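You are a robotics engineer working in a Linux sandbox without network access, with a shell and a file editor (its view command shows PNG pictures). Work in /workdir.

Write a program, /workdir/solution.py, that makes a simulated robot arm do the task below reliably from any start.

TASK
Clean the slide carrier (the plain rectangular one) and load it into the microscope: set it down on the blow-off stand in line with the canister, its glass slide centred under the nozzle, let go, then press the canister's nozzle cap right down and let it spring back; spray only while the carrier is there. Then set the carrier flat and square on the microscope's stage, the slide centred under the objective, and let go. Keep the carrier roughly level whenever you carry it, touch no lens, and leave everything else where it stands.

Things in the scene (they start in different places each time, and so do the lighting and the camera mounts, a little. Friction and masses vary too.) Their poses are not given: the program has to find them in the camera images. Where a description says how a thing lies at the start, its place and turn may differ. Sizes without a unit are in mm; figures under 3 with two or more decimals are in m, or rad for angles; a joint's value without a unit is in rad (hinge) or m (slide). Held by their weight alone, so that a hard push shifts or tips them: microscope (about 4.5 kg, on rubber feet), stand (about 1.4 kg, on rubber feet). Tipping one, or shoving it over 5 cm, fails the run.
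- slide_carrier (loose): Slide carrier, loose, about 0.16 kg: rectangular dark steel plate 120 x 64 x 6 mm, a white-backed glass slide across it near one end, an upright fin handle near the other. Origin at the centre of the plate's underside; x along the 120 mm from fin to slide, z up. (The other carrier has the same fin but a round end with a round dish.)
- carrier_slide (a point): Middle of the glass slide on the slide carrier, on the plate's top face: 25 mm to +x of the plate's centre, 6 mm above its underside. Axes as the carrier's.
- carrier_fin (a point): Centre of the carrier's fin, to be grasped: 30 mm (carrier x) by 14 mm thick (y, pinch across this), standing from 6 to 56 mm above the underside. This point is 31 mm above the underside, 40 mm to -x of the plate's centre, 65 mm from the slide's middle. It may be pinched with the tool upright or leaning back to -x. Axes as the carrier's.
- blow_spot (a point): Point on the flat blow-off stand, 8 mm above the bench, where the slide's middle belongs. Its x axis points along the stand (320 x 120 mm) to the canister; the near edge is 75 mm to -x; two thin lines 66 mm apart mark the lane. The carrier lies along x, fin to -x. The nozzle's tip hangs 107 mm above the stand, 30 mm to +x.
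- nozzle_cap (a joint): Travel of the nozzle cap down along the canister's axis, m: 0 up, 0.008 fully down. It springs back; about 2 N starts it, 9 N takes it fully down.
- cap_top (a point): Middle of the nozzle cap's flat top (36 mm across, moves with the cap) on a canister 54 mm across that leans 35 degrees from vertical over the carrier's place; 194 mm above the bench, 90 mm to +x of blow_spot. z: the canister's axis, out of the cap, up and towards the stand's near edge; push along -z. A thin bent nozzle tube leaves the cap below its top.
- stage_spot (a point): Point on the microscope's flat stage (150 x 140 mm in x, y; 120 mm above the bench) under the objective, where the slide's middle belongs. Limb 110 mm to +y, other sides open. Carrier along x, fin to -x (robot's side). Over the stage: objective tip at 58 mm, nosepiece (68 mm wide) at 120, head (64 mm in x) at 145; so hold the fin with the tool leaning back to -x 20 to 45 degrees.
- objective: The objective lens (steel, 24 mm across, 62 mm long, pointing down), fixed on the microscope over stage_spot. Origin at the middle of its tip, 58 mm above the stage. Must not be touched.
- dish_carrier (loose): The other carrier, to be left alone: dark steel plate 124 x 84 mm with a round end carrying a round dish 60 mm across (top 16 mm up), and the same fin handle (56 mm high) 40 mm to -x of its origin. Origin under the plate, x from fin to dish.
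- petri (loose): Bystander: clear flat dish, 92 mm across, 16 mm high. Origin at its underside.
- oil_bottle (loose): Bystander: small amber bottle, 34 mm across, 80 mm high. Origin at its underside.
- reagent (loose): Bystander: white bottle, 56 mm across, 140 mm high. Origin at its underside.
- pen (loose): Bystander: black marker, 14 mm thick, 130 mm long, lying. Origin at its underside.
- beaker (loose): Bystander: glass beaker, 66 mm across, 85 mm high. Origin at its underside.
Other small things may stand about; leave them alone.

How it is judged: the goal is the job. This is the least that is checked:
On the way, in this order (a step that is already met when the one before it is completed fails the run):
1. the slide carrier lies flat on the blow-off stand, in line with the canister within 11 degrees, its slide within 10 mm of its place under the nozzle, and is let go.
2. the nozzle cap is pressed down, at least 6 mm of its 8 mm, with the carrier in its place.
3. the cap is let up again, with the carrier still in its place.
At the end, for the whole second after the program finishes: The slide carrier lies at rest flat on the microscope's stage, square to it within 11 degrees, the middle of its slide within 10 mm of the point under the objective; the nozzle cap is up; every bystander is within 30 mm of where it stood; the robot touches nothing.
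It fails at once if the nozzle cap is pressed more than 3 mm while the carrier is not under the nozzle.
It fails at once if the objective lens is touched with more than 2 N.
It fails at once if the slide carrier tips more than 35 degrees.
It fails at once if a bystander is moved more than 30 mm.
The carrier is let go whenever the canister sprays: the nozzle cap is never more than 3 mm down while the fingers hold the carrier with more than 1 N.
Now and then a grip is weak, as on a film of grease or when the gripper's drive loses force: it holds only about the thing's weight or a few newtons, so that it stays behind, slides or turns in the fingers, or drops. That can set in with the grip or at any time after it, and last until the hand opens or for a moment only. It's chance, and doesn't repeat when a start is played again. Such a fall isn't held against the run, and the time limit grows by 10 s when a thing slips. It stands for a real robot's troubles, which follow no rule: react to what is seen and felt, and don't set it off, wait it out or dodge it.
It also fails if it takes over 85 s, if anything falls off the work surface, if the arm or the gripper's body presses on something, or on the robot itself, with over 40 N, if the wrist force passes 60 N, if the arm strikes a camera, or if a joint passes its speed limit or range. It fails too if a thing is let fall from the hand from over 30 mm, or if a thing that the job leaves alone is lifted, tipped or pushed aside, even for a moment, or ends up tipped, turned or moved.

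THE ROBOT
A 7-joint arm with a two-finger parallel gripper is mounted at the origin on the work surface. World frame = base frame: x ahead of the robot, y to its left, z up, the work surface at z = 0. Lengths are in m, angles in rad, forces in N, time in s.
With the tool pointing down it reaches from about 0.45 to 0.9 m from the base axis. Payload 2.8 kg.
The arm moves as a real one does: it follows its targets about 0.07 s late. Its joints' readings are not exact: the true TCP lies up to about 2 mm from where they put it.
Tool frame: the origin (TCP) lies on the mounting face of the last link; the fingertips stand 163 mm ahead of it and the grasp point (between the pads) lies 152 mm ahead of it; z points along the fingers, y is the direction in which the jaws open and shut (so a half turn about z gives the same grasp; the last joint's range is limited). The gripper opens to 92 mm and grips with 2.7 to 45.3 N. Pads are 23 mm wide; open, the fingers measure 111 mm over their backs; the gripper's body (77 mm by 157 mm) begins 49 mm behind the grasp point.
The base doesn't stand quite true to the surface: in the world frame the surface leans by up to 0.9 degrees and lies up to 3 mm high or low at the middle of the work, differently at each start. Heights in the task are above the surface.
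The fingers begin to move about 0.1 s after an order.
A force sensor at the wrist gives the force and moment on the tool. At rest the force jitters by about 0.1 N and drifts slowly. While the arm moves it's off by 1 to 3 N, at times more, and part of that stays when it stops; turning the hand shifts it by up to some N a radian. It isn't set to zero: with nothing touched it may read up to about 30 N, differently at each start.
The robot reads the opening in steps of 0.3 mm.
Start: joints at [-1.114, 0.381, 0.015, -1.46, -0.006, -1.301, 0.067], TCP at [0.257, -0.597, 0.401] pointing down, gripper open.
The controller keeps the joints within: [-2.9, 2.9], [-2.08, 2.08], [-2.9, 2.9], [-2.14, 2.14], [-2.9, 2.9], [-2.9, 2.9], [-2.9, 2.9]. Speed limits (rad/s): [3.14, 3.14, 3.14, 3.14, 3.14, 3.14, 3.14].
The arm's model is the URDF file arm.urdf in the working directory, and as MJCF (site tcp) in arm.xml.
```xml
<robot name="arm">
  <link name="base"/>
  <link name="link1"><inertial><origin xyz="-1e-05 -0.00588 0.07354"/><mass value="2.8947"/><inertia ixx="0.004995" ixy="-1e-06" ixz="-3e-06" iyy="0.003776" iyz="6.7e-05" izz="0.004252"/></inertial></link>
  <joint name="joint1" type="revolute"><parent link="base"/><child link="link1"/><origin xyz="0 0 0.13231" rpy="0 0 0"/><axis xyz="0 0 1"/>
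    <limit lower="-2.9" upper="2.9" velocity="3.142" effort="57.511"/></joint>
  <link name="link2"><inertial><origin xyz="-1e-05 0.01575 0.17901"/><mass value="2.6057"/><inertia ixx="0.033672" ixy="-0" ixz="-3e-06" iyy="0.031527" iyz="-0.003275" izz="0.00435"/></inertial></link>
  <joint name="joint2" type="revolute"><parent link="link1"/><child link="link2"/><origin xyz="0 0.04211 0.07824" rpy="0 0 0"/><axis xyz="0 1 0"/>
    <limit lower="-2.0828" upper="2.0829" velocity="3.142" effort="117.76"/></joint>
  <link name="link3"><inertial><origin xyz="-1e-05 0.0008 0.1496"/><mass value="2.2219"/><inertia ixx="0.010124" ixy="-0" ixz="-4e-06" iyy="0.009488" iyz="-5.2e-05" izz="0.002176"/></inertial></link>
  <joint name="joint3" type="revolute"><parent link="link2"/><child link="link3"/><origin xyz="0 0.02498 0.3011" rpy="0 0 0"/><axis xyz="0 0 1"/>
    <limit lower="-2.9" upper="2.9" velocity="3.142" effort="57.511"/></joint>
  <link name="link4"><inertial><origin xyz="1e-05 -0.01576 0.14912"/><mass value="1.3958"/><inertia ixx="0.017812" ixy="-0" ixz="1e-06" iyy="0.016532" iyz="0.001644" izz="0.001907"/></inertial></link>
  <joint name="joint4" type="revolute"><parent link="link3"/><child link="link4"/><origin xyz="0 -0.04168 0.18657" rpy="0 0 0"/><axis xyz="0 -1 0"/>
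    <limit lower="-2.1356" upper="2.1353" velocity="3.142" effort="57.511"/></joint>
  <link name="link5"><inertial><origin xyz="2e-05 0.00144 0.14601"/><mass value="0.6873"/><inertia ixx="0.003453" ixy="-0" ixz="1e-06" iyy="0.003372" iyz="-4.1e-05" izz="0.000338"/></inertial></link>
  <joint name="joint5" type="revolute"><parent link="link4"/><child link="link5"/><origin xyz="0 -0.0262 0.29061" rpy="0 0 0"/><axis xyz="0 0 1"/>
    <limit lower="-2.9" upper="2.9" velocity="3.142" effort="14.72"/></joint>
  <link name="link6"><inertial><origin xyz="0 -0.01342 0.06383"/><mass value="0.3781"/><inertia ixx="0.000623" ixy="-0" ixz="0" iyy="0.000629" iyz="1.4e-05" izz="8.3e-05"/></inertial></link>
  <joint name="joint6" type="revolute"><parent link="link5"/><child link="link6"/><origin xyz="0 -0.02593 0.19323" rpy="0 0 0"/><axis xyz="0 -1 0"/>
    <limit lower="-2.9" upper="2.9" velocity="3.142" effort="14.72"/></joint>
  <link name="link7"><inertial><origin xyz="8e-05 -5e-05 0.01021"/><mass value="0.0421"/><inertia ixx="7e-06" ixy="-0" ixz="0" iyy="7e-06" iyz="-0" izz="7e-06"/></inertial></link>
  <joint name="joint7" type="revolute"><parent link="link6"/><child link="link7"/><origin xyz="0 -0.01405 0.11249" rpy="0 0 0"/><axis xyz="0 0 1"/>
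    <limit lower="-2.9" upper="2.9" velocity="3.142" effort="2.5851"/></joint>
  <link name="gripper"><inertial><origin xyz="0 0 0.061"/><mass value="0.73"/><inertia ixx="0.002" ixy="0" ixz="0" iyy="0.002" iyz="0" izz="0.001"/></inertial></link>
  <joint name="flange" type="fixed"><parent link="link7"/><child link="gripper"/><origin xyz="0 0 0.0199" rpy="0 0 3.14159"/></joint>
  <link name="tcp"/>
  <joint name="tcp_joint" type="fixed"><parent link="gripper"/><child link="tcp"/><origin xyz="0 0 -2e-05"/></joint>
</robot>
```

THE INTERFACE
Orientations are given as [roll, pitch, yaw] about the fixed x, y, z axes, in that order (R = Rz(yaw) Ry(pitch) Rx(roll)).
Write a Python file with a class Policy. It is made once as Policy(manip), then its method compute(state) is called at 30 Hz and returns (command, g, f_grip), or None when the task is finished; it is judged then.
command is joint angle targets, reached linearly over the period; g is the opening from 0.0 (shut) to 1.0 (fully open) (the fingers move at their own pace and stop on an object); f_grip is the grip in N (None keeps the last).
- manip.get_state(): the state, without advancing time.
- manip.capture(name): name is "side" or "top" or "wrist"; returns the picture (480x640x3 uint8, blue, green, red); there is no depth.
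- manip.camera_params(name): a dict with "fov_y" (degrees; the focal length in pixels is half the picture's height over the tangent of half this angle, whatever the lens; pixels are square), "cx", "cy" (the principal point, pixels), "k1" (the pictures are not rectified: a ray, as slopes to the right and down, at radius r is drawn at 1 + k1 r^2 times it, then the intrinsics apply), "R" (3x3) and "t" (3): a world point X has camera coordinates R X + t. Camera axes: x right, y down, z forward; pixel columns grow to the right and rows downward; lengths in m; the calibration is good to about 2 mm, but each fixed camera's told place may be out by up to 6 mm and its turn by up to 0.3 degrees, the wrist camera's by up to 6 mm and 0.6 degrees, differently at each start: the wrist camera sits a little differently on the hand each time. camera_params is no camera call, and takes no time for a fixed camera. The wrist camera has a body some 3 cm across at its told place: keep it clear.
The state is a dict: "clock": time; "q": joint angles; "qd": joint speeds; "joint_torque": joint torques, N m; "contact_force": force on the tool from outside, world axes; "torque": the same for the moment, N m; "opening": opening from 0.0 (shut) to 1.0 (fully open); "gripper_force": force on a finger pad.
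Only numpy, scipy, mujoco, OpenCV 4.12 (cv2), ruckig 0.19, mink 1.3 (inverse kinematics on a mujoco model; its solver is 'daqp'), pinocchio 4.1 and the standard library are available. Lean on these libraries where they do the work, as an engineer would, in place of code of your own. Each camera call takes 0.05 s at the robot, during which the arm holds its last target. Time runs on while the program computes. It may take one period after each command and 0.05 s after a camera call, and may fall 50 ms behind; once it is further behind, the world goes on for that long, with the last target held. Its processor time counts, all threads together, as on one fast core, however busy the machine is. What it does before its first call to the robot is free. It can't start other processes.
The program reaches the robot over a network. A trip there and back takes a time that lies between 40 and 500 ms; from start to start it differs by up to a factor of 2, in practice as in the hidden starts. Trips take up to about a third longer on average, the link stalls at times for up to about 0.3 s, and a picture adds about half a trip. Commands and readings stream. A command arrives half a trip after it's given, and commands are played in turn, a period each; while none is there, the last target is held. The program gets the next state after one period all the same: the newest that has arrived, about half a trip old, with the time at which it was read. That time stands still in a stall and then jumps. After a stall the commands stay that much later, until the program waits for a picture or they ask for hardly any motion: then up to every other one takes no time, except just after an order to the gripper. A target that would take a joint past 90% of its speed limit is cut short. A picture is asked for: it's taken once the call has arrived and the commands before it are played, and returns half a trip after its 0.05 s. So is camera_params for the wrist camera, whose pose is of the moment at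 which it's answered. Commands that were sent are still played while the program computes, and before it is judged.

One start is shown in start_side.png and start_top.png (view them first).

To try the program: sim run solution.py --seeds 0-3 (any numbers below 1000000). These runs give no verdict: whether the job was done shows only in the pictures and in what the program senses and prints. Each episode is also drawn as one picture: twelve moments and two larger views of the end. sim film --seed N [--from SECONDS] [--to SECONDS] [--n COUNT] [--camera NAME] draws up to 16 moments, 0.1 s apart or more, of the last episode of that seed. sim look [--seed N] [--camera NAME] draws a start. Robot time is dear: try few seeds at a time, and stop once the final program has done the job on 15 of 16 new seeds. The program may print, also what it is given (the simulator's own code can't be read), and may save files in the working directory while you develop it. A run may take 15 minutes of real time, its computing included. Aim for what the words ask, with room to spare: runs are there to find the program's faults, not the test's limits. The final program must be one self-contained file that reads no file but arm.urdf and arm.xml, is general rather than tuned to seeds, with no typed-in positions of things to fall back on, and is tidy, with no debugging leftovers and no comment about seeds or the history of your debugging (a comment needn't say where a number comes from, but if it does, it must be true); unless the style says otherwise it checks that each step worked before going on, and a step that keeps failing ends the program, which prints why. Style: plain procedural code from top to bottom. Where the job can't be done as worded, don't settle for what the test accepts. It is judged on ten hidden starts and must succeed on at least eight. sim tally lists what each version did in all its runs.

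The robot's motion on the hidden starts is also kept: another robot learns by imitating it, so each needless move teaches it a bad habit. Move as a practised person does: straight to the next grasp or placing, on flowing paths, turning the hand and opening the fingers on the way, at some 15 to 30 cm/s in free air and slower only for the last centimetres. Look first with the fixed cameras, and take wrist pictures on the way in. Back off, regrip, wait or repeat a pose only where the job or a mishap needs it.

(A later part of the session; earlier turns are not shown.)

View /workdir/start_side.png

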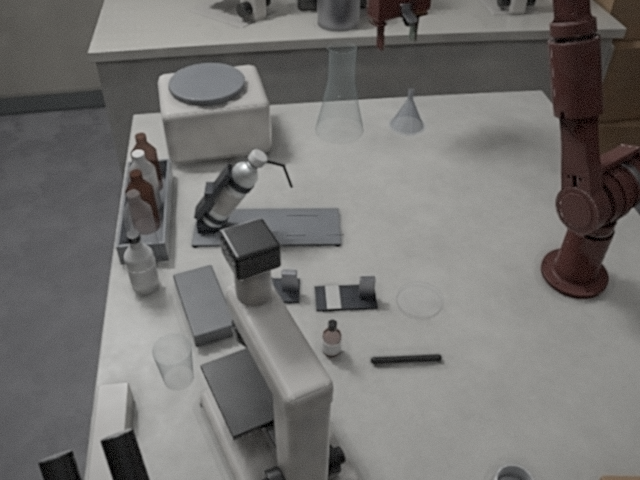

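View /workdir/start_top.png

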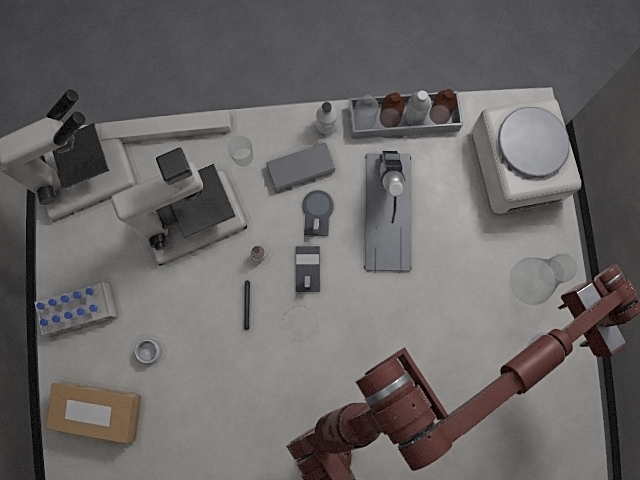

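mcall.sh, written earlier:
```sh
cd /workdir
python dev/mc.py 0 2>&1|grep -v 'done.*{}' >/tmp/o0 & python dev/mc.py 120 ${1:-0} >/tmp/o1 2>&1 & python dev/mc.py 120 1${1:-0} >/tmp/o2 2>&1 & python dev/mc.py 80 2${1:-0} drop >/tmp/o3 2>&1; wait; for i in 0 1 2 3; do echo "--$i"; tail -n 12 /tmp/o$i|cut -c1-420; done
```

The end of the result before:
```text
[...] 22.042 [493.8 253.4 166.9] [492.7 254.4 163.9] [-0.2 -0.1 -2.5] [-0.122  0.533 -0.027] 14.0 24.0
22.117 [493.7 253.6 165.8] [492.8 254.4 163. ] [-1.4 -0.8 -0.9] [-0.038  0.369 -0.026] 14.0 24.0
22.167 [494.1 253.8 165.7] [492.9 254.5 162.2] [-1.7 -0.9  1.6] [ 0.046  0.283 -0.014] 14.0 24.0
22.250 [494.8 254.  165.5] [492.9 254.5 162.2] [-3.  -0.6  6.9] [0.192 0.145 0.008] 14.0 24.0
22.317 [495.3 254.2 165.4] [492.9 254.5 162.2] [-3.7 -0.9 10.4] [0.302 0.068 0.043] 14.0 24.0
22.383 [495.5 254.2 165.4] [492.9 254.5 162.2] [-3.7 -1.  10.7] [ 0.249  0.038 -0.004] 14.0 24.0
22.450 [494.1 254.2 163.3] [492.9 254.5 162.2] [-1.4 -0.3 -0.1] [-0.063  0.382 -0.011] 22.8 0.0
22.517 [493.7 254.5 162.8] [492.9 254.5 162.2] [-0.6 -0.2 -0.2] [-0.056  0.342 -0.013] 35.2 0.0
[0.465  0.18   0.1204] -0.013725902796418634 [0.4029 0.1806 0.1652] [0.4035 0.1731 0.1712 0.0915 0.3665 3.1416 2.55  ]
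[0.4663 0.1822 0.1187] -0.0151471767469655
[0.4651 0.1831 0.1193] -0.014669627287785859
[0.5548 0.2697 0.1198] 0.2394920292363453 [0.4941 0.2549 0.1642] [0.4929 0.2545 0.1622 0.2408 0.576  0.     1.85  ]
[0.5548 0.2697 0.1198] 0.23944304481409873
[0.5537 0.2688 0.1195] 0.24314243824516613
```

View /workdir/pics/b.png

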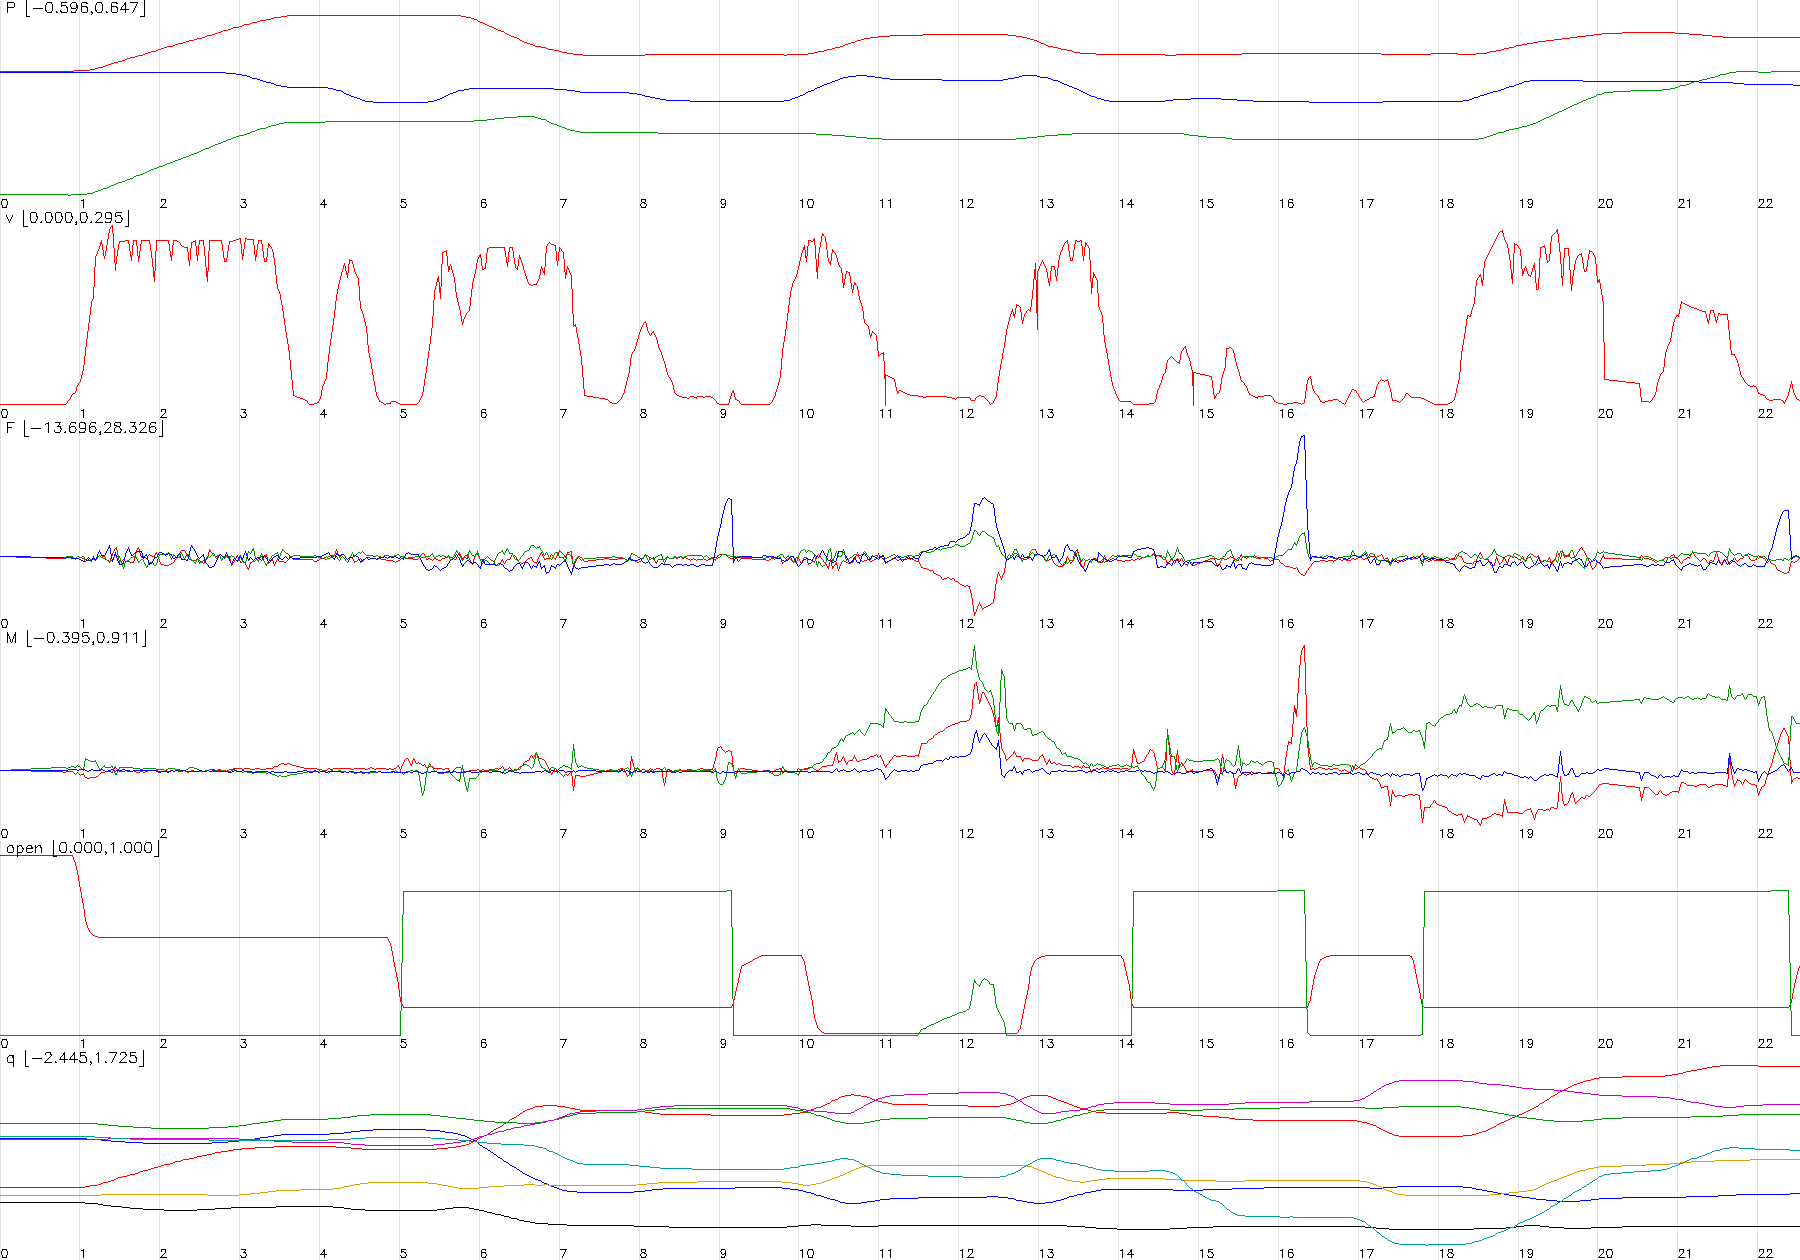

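```bash
cd /workdir; sim film --seed 2 --from 18.4 --to 19.7 --n 4 --camera top; cp pics/$(ls -t pics|head -1) pics/c.png; sim film --seed 2 --from 13 --to 17.4 --n 4 --camera side;  cp pics/$(ls -t pics|head -1) pics/d.png; python -c "
import cv2;print(cv2.imread('pics/c.png').shape)"
```

View /workdir/pics/c.png

View /workdir/pics/d.png

```text
picture: /workdir/pics/part_0_2.png
picture: /workdir/pics/part_1_2.png
(900, 1200, 3)
```

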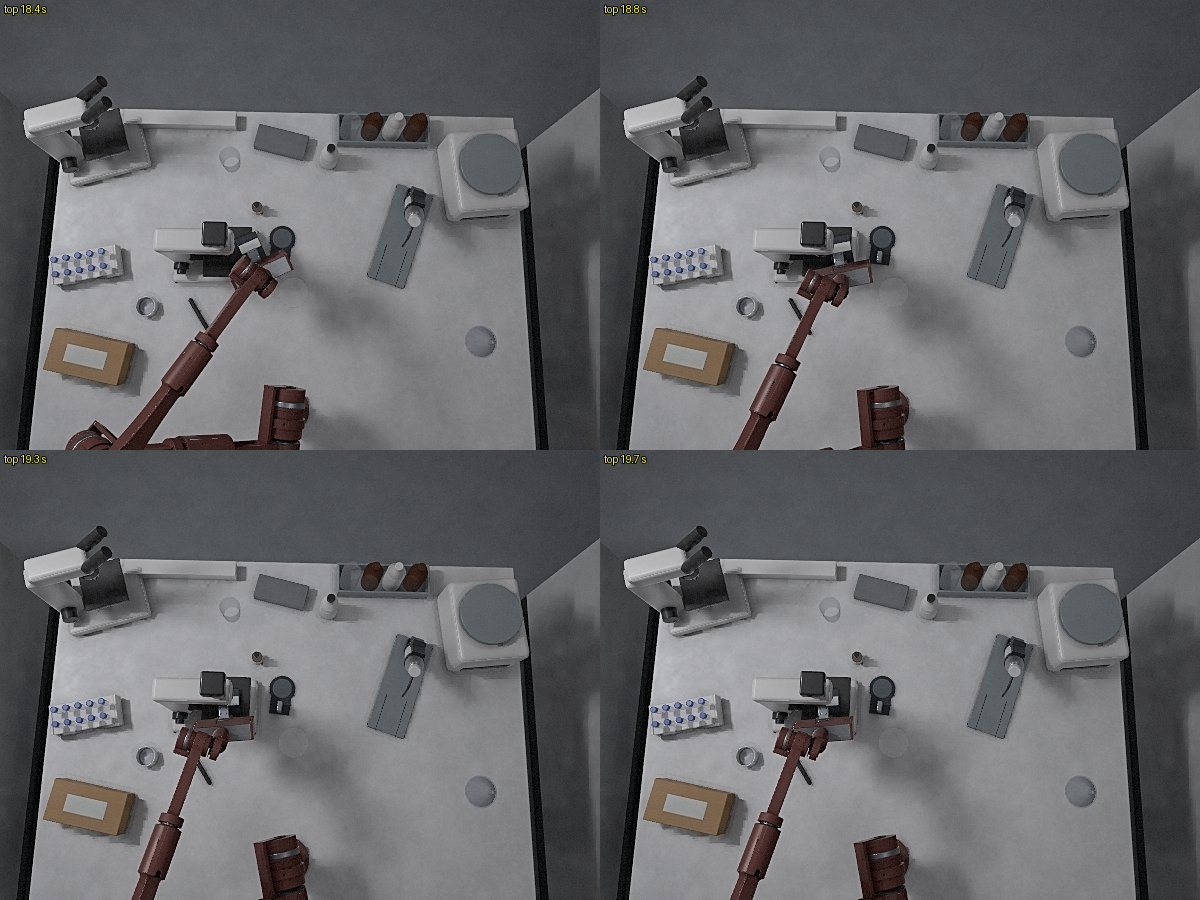

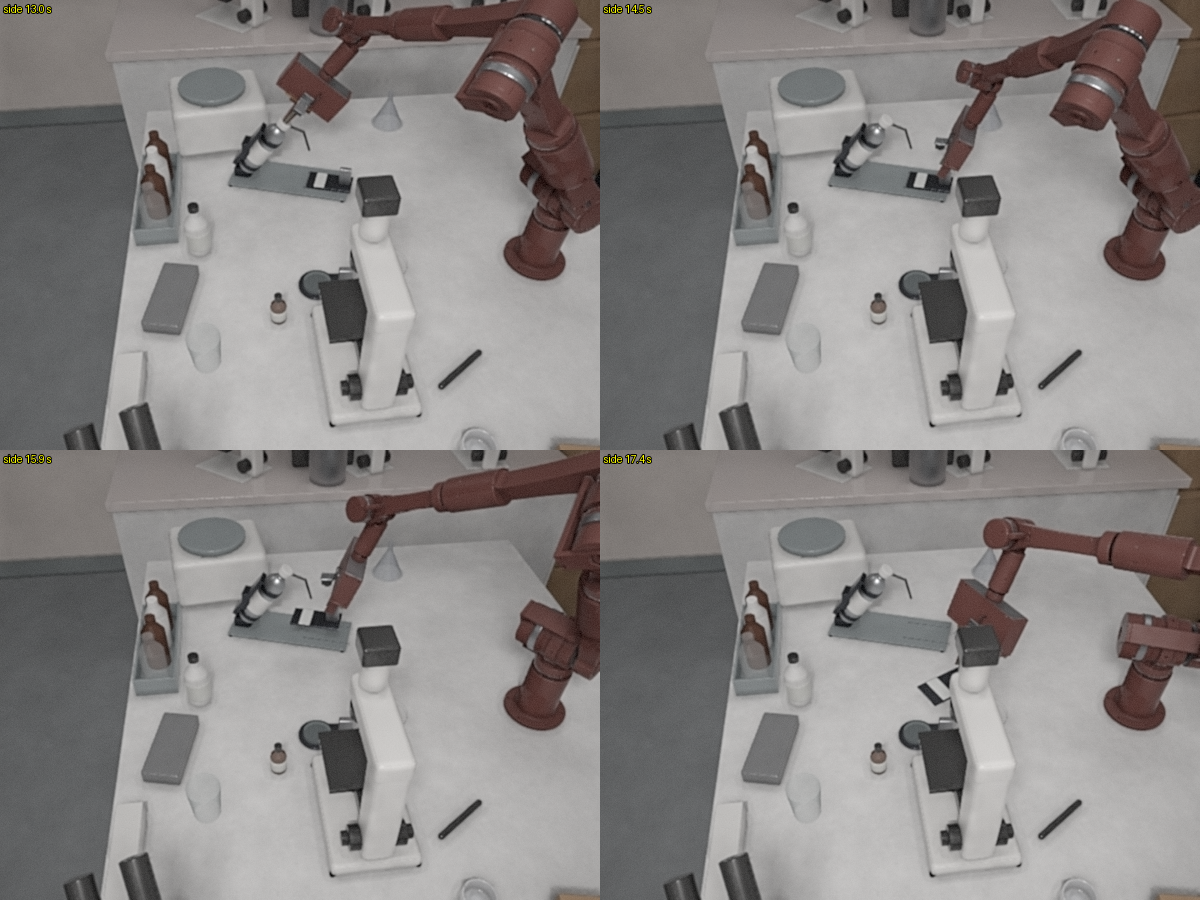

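```bash
cd /workdir; cat solution.py > dev/pose.py; cat >> dev/pose.py <<'E'
def job():
    import pickle
    start_scene();out=[]
    C=np.linalg.inv(scene.told['side'])[:3,3]
    robot.opening=0.15
    p=np.array([0.55,0.2,0.52,-0.25,0,0,0.35])
    yield from move([np.r_[0.4,-0.3,0.5,-0.5,0,0,.35],p])
    for spin in (0,-np.pi/2):
        p[SPIN]=spin
        if spin: yield from move([p])
        yield from wait(lambda:False,.4)
        out.append((robot.link.capture('side'),robot.link.get_state(),scene.lens['side']))
    pickle.dump(out,open('/workdir/data/hand.pkl','wb'))
E
sim run dev/pose.py --seeds 1; cat > dev/h.py <<'E'
from u import *
from b import plane,grid
out=[]
for k,(im,st,p) in enumerate(pickle.load(open('data/hand.pkl','rb'))):
    P,R=fk(st['q']);C=-p['R'].T@p['t'];print(R.T@(C-P))
    w,h=(-.1,.1),(-.18,.04)
    out.append(grid(1.3*plane(im,p,P if k==0 else P-.05*R[:,0],R[:,k],-R[:,2],w,h,.00025),w,h,.00025,.01))
cv2.imwrite('pics/a.png',np.hstack(out))
E
python dev/h.py
```

View /workdir/pics/a.png

```text
seed 1: ran (7.84 s)
  peaks (forces smoothed over 0.04 s; joint_speed as a share of its limit): {'wrist_N': 0.76, 'joint_speed': 0.61}
  printed:
    done
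seed 1 drawn, picture: /workdir/pics/film_28_1.png
1 run
[-0.0239 -0.6172 -0.2543]
[ 0.6173 -0.024  -0.2549]
```

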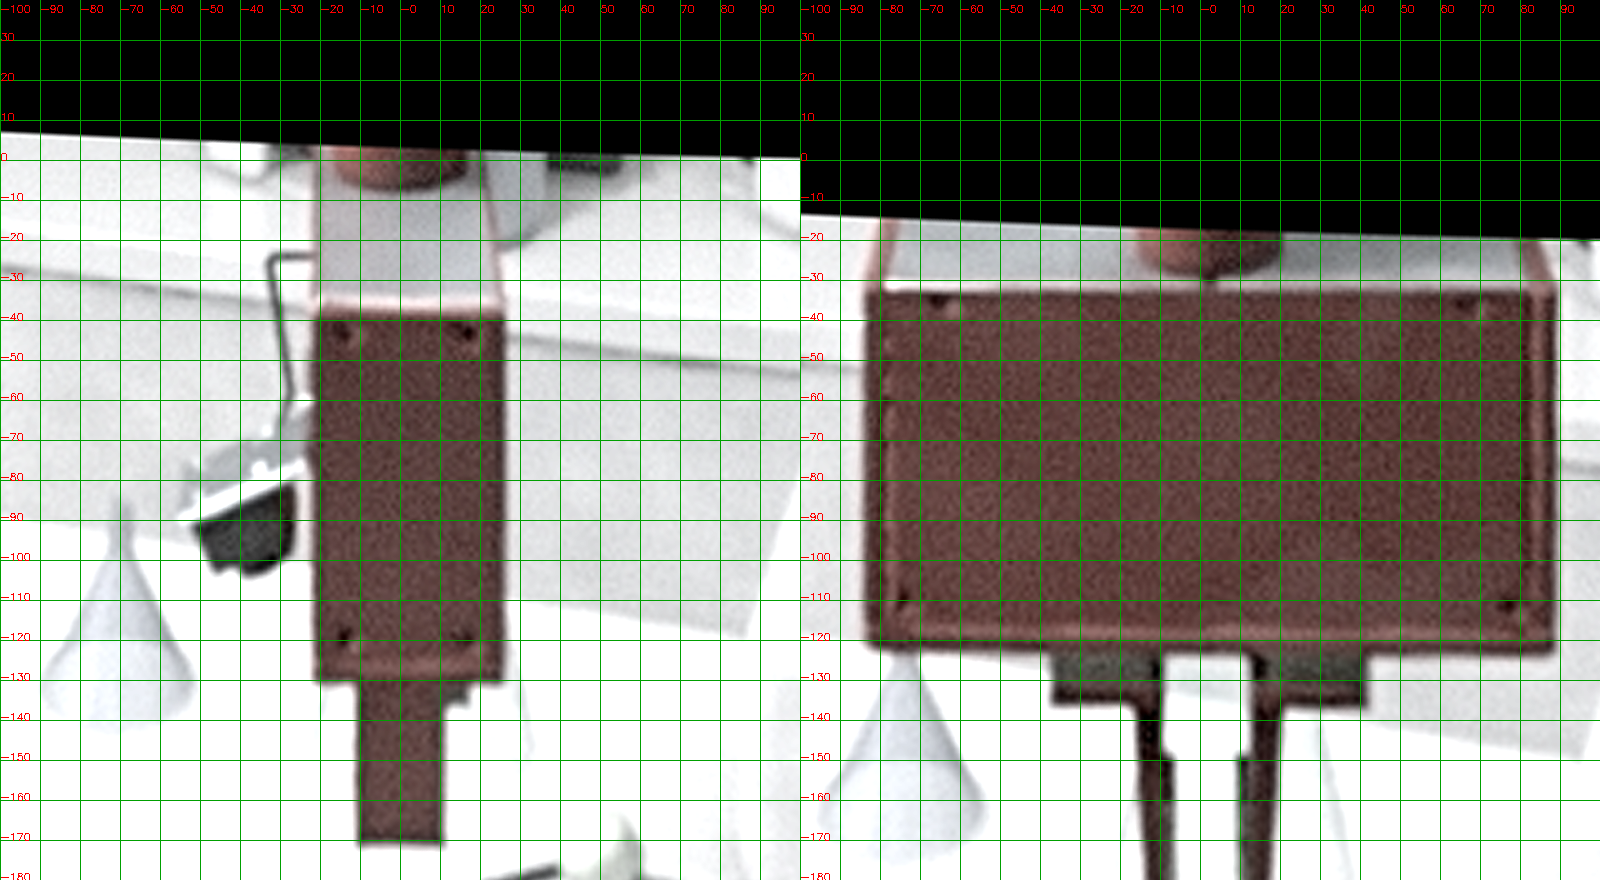

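```bash
cd /workdir; PYTHONPATH=dev python - <<'E'
from ed import Ed
with Ed() as e:
    e.cut("# The hand as balls","HEAD =",'''# The hand as balls [x, y, z, radius] in the tool's frame: the gripper's body, the bracket on the
# side away from the wrist camera, and the wrist camera.
HAND = np.array([(x, y, z, 0.0) for x in np.linspace(-0.021, 0.021, 5) for y in np.linspace(-0.0785, 0.0785, 17)
                 for z in np.linspace(0.043, 0.103, 5)]
                + [(-0.056, y, z, 0.0) for y in np.linspace(-0.036, 0.036, 9) for z in np.linspace(0.055, 0.103, 13)]
                + [(0.085, 0.025, 0.021, 0.018)])
''')
    e.cut("# (lean, spin) under","FAR_SWING",'''# Ways to hold the fin under the microscope's head, best first: lean, spin, and the carrier's skew
# on the stage. With the camera in front it takes 33 degrees of lean to clear the head. A microscope
# near the base leaves the arm no room for that: then the camera goes behind, and the fin is pinched
# low and far back (by LOW_PINCH) so that the bracket clears the nosepiece.
LOADING_HOLDS = np.radians([(33, 0, 0), (20, 180, 0), (20, 180, 3), (17, 180, 0), (14, 180, 0),
                            (33, 0, -5), (17, 180, 5), (14, 180, 5)])
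LOW_PINCH = np.array([-0.014, 0, -0.016])
''')
    e.cut("def plan_loading","def clear_grasp",'''def plan_loading():
    """The hand's pose for setting the carrier on the stage."""
    for lean, spin, skew in LOADING_HOLDS:
        for swing in np.arange(NEAR_SWING, 3.25, 0.195):
            rest = at_fin(where("scope") @ frame(rz=skew) @ frame(*PINCH_FROM_SPOT), lean, spin, swing)
            if reachable(rest, 0.022) and way_off_stage(rest):
                return rest
    raise Failure("the arm cannot reach the stage with the hand leaning back")


''')
    e.cut("def at_carrier","def upright_lean",'''def at_fin(T, lean, spin, swing):
    """The hand's pose that pinches the fin of a carrier whose frame is T."""
    return hand_at(T, LOW_PINCH * spin / np.pi, lean, spin, swing)


''')
    e.rep("at_carrier(lean, spin, FAR","at_fin(where(\"carrier\"), lean, spin, FAR")
    e.rep("at_carrier(lean, loading[SPIN]","at_fin(where(\"carrier\"), lean, loading[SPIN]")
    e.rep('''    scene.hold = np.linalg.inv(tool_frame(np.r_[0, 0, 0, 0, robot.pose[LEAN:]]))''','''    scene.hold = np.linalg.inv(tool_frame(at_fin(np.eye(4), *robot.pose[LEAN:])))''')
    e.rep('''    turned = T @ frame(*PINCH_FROM_SPOT, rz=-held[5])
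    return hand_at(turned, -held[:3], robot.pose[LEAN], robot.pose[SPIN], swing)''','''    ideal = T @ frame(*PINCH_FROM_SPOT, rz=-held[5]) @ frame(*-held[:3])
    return at_fin(ideal, robot.pose[LEAN], robot.pose[SPIN], swing)''')
    e.rep('''hand_at(where("stand") @ place, PINCH_FROM_SPOT, loading[LEAN], loading[SPIN], NEAR_SWING), 0.035)''','''at_fin(where("stand") @ place @ frame(*PINCH_FROM_SPOT), *loading[LEAN:SWING], NEAR_SWING), 0.035)''')
    e.rep("raised = shifted(rest, ahead=-0.003, up=0.020)","raised = shifted(rest, ahead=-0.003, up=0.014)")
    e.rep("    way, ahead, turn = [raised], 0.0, 0.0\n","    way, ahead, turn, room = [raised], 0.0, 0.0, min(0.012, room_from(HEAD, raised) - 0.0005)\n")
    e.rep("room_from(HEAD, pose) > 0.010 and reachable(pose)","room_from(HEAD, pose) > room and reachable(pose)")
    e.rep("if left + 0.097 * np.sin(turn)","if left + 0.105 * np.sin(turn)")
    e.rep("shifted(way_in[0], up=0.005)","shifted(way_in[0], up=0.010)")
    e.rep("+ [rest], 0.16)","+ [rest], 0.13)")
    e.rep("room_from(HEAD, tried) > 0.010","room_from(HEAD, tried) > 0.007")
    e.rep("room_from(HEAD, pose)) > 0.007","room_from(HEAD, pose)) > 0.006")
    e.rep("SPEED, CREEP, JOINT_SPEED = 0.27, 0.013, 1.9","SPEED, JOINT_SPEED = 0.27, 1.9")
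    e.rep('''    if creep:
        speeds = np.minimum(speeds, np.sqrt(CREEP ** 2 + 0.7 * np.maximum(to_go - creep, 0)))''','''    speeds = np.minimum(speeds, np.sqrt(creep_speed ** 2 + 0.6 * np.maximum(to_go - creep, 0)))''')
    e.rep("def timetable(path, joints, speed, creep)","def timetable(path, joints, speed, creep, creep_speed)")
    e.rep("radius=0.02, creep=0.0, until=None","radius=0.02, creep=0.0, creep_speed=SPEED, until=None")
    e.rep("timetable(path, joints, speed, creep)","timetable(path, joints, speed, creep, creep_speed)")
    e.rep("speed, 0.012, 0.011, touched)","speed, radius=0.009,\n                           creep=0.010, creep_speed=0.008, until=touched)")
    e.rep("np.median(free[-5:]) + 4.0","np.median(free[-5:]) + 2.7")
    e.rep("creep=CAP_TRAVEL + 0.012, until","creep=CAP_TRAVEL + 0.011, creep_speed=0.012,\n                    until")
    e.rep("-CAP_TRAVEL - 0.008","-CAP_TRAVEL - 0.007")
    e.rep("np.arange(loading[LEAN], -0.2, -0.05)","np.arange(loading[LEAN], -0.25, -0.05)")
    e.rep('''def open_fingers():
    robot.opening = OPEN
    if not (yield from wait(lambda: robot.state["opening"] > OPEN - 0.1, 3.0)):''','''def open_fingers():
    """Let go; with the camera behind, wide enough for it to see the slide past the fingers."""
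    robot.opening = 0.85 if robot.pose[SPIN] > 3 else OPEN
    if not (yield from wait(lambda: robot.state["opening"] > robot.opening - 0.1, 3.0)):''')
s=open('dev/mc.py').read()
s=s.replace('<geom name="h_body" type="box" pos="0 0 .056" size=".0385 .0785 .047"/>','<geom name="h_body" type="box" pos="0 0 .052" size=".021 .0785 .051"/><geom name="h_brk" type="box" pos="-.038 0 .079" size=".018 .036 .024"/>').replace("<.012\n","<.028\n")
s=s.replace("round(S.robot.pose[5])","round(S.robot.pose[5])*100+round(np.degrees(S.robot.pose[4]))").replace("R.append((T,n,spin>0,","H.append(spin);R.append((T,n,spin>100,").replace("W={};","W={};H=[];").replace("print('mean'","print(np.unique(H,return_counts=True),'mean'")
open('dev/mc.py','w').write(s)
E
bash dev/mcall.sh
```

```text
--0
2 [ 0.6  -0.11 -0.37  0.46 -0.33 -0.31  0.46  0.18  0.  ] done T=18.1 grasps=2 spin=314 v=1.8 a=19 {'h_brk-m_nose': (6, 16.0)}
7 [ 0.52  0.08 -0.1   0.48 -0.16  0.    0.54  0.24  0.05] done T=20.2 grasps=3 spin=33 v=1.9 a=21 {'h_body-m_stage': (7, 4.1)}
(array([ 33, 314, 317, 320]), array([19,  1,  1,  3])) mean [19.8764  2.7083  0.2083  1.6475 15.1992  1.    ] max [22.1333  3.      1.      1.9095 24.7636  1.    ]
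{'c_plate-s_tube1': 17, 'h_cam-s_tube1': 15, 'h_cam-s_tube2': 15, 'h_cam-m_head': 15, 'h_cam-m_cube': 16, 'h_fing-m_stage': 16, 'h_body-s_cap': 24, 'h_body-s_can': 28, 'h_fing-s_tube1': 17, 'h_brk-m_head': 14, 'h_brk-m_nose': 6, 'h_brk-m_obj': 22, 'h_body-m_stage': 7, 'c_plate-m_base': 22, 'h_body-m_nose': 13, 'h_body-m_head': 18, 'h_fing-m_obj': 23}
--1
57 [ 0.54  0.07 -0.03  0.4  -0.23 -0.28  0.55  0.31  0.12] done T=21.0 grasps=3 spin=33 v=1.9 a=24 {'h_cam-s_tube1': (9, 14.5), 'h_cam-s_tube2': (9, 14.5)}
66 [ 0.63 -0.01 -0.44  0.4  -0.24 -0.24  0.57  0.22  0.05] done T=20.8 grasps=3 spin=33 v=1.9 a=23 {'h_cam-s_tube1': (7, 14.5), 'h_cam-s_tube2': (7, 14.5)}
71 [ 0.61 -0.05 -0.06  0.44 -0.16 -0.1   0.63  0.23  0.17] done T=20.2 grasps=3 spin=33 v=1.9 a=24 {'h_cam-s_tube1': (9, 14.1), 'h_cam-s_tube2': (9, 14.1)}
72 [ 0.51 -0.09  0.43  0.47 -0.37 -0.23  0.43  0.26  0.27] done T=18.1 grasps=2 spin=314 v=1.8 a=18 {'h_brk-m_nose': (6, 16.1)}
(array([ 33, 314, 317, 320]), array([97,  1,  7, 15])) mean [19.7972  2.65    0.1917  1.6008 14.9569  1.    ] max [22.3333  3.      1.      1.9243 25.1364  1.    ]
{'c_plate-s_tube1': 16, 'h_cam-s_tube1': 7, 'h_cam-s_tube2': 7, 'h_fing-s_tube1': 17, 'h_brk-m_head': 14, 'h_brk-m_nose': 6, 'h_fing-m_stage': 16, 'h_brk-m_obj': 22, 'h_cam-m_head': 15, 'h_cam-m_cube': 16, 'h_body-m_nose': 13, 'h_body-m_head': 18, 'h_fing-m_obj': 23, 'h_body-s_can': 17, 'h_body-s_cap': 17, 'h_body-m_stage': 13, 'h_brk-s_tube1': 23, 'h_body-s_tube1': 24, 'h_body-s_tube2': 24, 'h_brk-m_stage': 28}
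--2
10 [ 0.55  0.05 -0.1   0.46 -0.28 -0.28  0.55  0.23  0.3 ] done T=20.3 grasps=3 spin=33 v=1.7 a=19 {'h_body-m_stage': (6, 4.1)}
15 [ 0.57 -0.14  0.34  0.52 -0.29  0.    0.45  0.22  0.44] done T=17.4 grasps=2 spin=314 v=1.8 a=18 {'h_brk-m_nose': (6, 15.3)}
31 [ 0.54  0.01 -0.7   0.5  -0.36 -0.24  0.43  0.31 -0.05] stopped: the arm cannot reach the stage with the hand leaning back T=8.1 grasps=1 spin=5 v=1.3 a=4 {}
62 [ 0.56  0.15 -0.36  0.49 -0.17 -0.12  0.62  0.33  0.16] done T=21.0 grasps=3 spin=33 v=1.9 a=23 {'h_body-m_stage': (6, 4.9)}
63 [ 0.66  0.16  0.12  0.5  -0.25 -0.28  0.48  0.24  0.04] stopped: the hand cannot get at the carrier where it lies T=0.1 grasps=0 spin=0 v=0.0 a=0 {}
80 [ 0.49  0.13 -0.51  0.43 -0.3  -0.04  0.53  0.31  0.33] done T=21.2 grasps=3 spin=33 v=1.4 a=11 {'h_body-m_stage': (6, 4.9)}
96 [ 0.63  0.07  0.19  0.48 -0.16 -0.16  0.44  0.21  0.42] done T=21.3 grasps=3 spin=314 v=1.8 a=20 {'h_brk-m_nose': (6, 19.2)}
(array([  0,   5,  33, 314, 317, 320]), array([ 1,  1, 86,  2,  5, 25])) mean [19.5697  2.6     0.2667  1.5995 14.9551  0.9833] max [22.6333  3.      1.      1.9393 25.1063  1.    ]
{'c_plate-s_tube1': 17, 'h_cam-s_tube1': 13, 'h_cam-s_tube2': 13, 'h_fing-s_tube1': 17, 'h_brk-m_head': 14, 'h_fing-m_stage': 16, 'h_brk-m_nose': 6, 'h_brk-m_obj': 22, 'h_cam-m_head': 15, 'h_cam-m_cube': 16, 'c_plate-m_base': 17, 'h_body-m_stage': 6, 'h_fing-m_base': 25, 'h_body-m_head': 16, 'h_body-m_nose': 13, 'h_fing-m_obj': 23, 'h_body-s_cap': 17, 'h_body-s_can': 17, 'a_fore-m_cube': 16, 'h_brk-m_stage': 27, 'a_f
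--3
1 [ 0.63  0.06  0.29  0.44 -0.17 -0.33  0.46  0.24  0.08] done T=33.9 grasps=5 spin=320 v=1.9 a=21 {'h_body-s_tube1': (-8, 22.4), 'h_body-s_tube2': (-8, 22.4)}
6 [ 0.61  0.1   0.51  0.43 -0.2  -0.22  0.5   0.33  0.41] done T=24.1 grasps=4 spin=33 v=1.9 a=24 {'h_cam-s_tube1': (5, 9.1), 'h_cam-s_tube2': (5, 9.1)}
7 [ 0.52 -0.1  -0.45  0.5  -0.25 -0.06  0.44  0.23  0.22] done T=17.5 grasps=2 spin=314 v=1.8 a=19 {'h_brk-m_nose': (6, 15.5)}
8 [ 0.68 -0.05 -0.37  0.52 -0.24 -0.07  0.44  0.24  0.07] done T=18.5 grasps=3 spin=314 v=1.8 a=19 {'h_brk-m_nose': (6, 16.4)}
25 [ 0.61  0.11  0.42  0.46 -0.25 -0.27  0.45  0.25 -0.04] stopped: the hand cannot get at the carrier where it lies T=20.8 grasps=3 spin=317 v=1.8 a=20 {'c_plate-m_base': (-6, 19.3)}
67 [ 0.53 -0.04  0.4   0.52 -0.22 -0.35  0.44  0.22 -0.01] done T=17.6 grasps=2 spin=314 v=1.8 a=20 {'h_brk-m_nose': (6, 15.5), 'h_brk-m_head': (3, 15.2)}
71 [ 0.7  -0.07  0.64  0.52 -0.23  0.02  0.53  0.26  0.32] stopped: the hand cannot get at the carrier where it lies T=18.5 grasps=3 spin=33 v=1.3 a=8 {'c_plate-m_base': (-6, 17.4), 'c_fin-m_base': (-19, 17.4)}
77 [ 0.63 -0.06  0.24  0.43 -0.37 -0.13  0.44  0.28  0.31] stopped: the hand cannot get at the carrier where it lies T=17.8 grasps=2 spin=320 v=1.8 a=16 {'c_plate-m_base': (-6, 16.5), 'c_fin-m_base': (-2, 16.5)}
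(array([ 33, 314, 317, 320]), array([62,  3,  3, 12])) mean [20.5933  3.2875  0.225   1.5923 13.2494  0.9625] max [33.8667  5.      1.      1.916  24.5528  1.    ]
{'c_plate-s_tube1': 16, 'h_cam-s_tube1': 5, 'h_cam-s_tube2': 5, 'h_cam-m_head': 15, 'h_cam-m_cube': 16, 'h_fing-m_stage': 16, 'h_fing-s_tube1': 17, 'h_brk-s_tube1': 20, 'h_body-s_tube1': -8, 'h_body-s_tube2': -8, 'h_body-s_cap': 14, 'h_brk-m_head': 3, 'h_brk-m_nose': 6, 'h_brk-m_obj': 22, 'h_body-m_nose': 13, 'h_body-m_head': 18, 'h_fing-m_obj': 23, 'a_fore-m_cube': 26, 'h_body-m_stage': 12, 'c_plate-m_base': -6, 'h_
```

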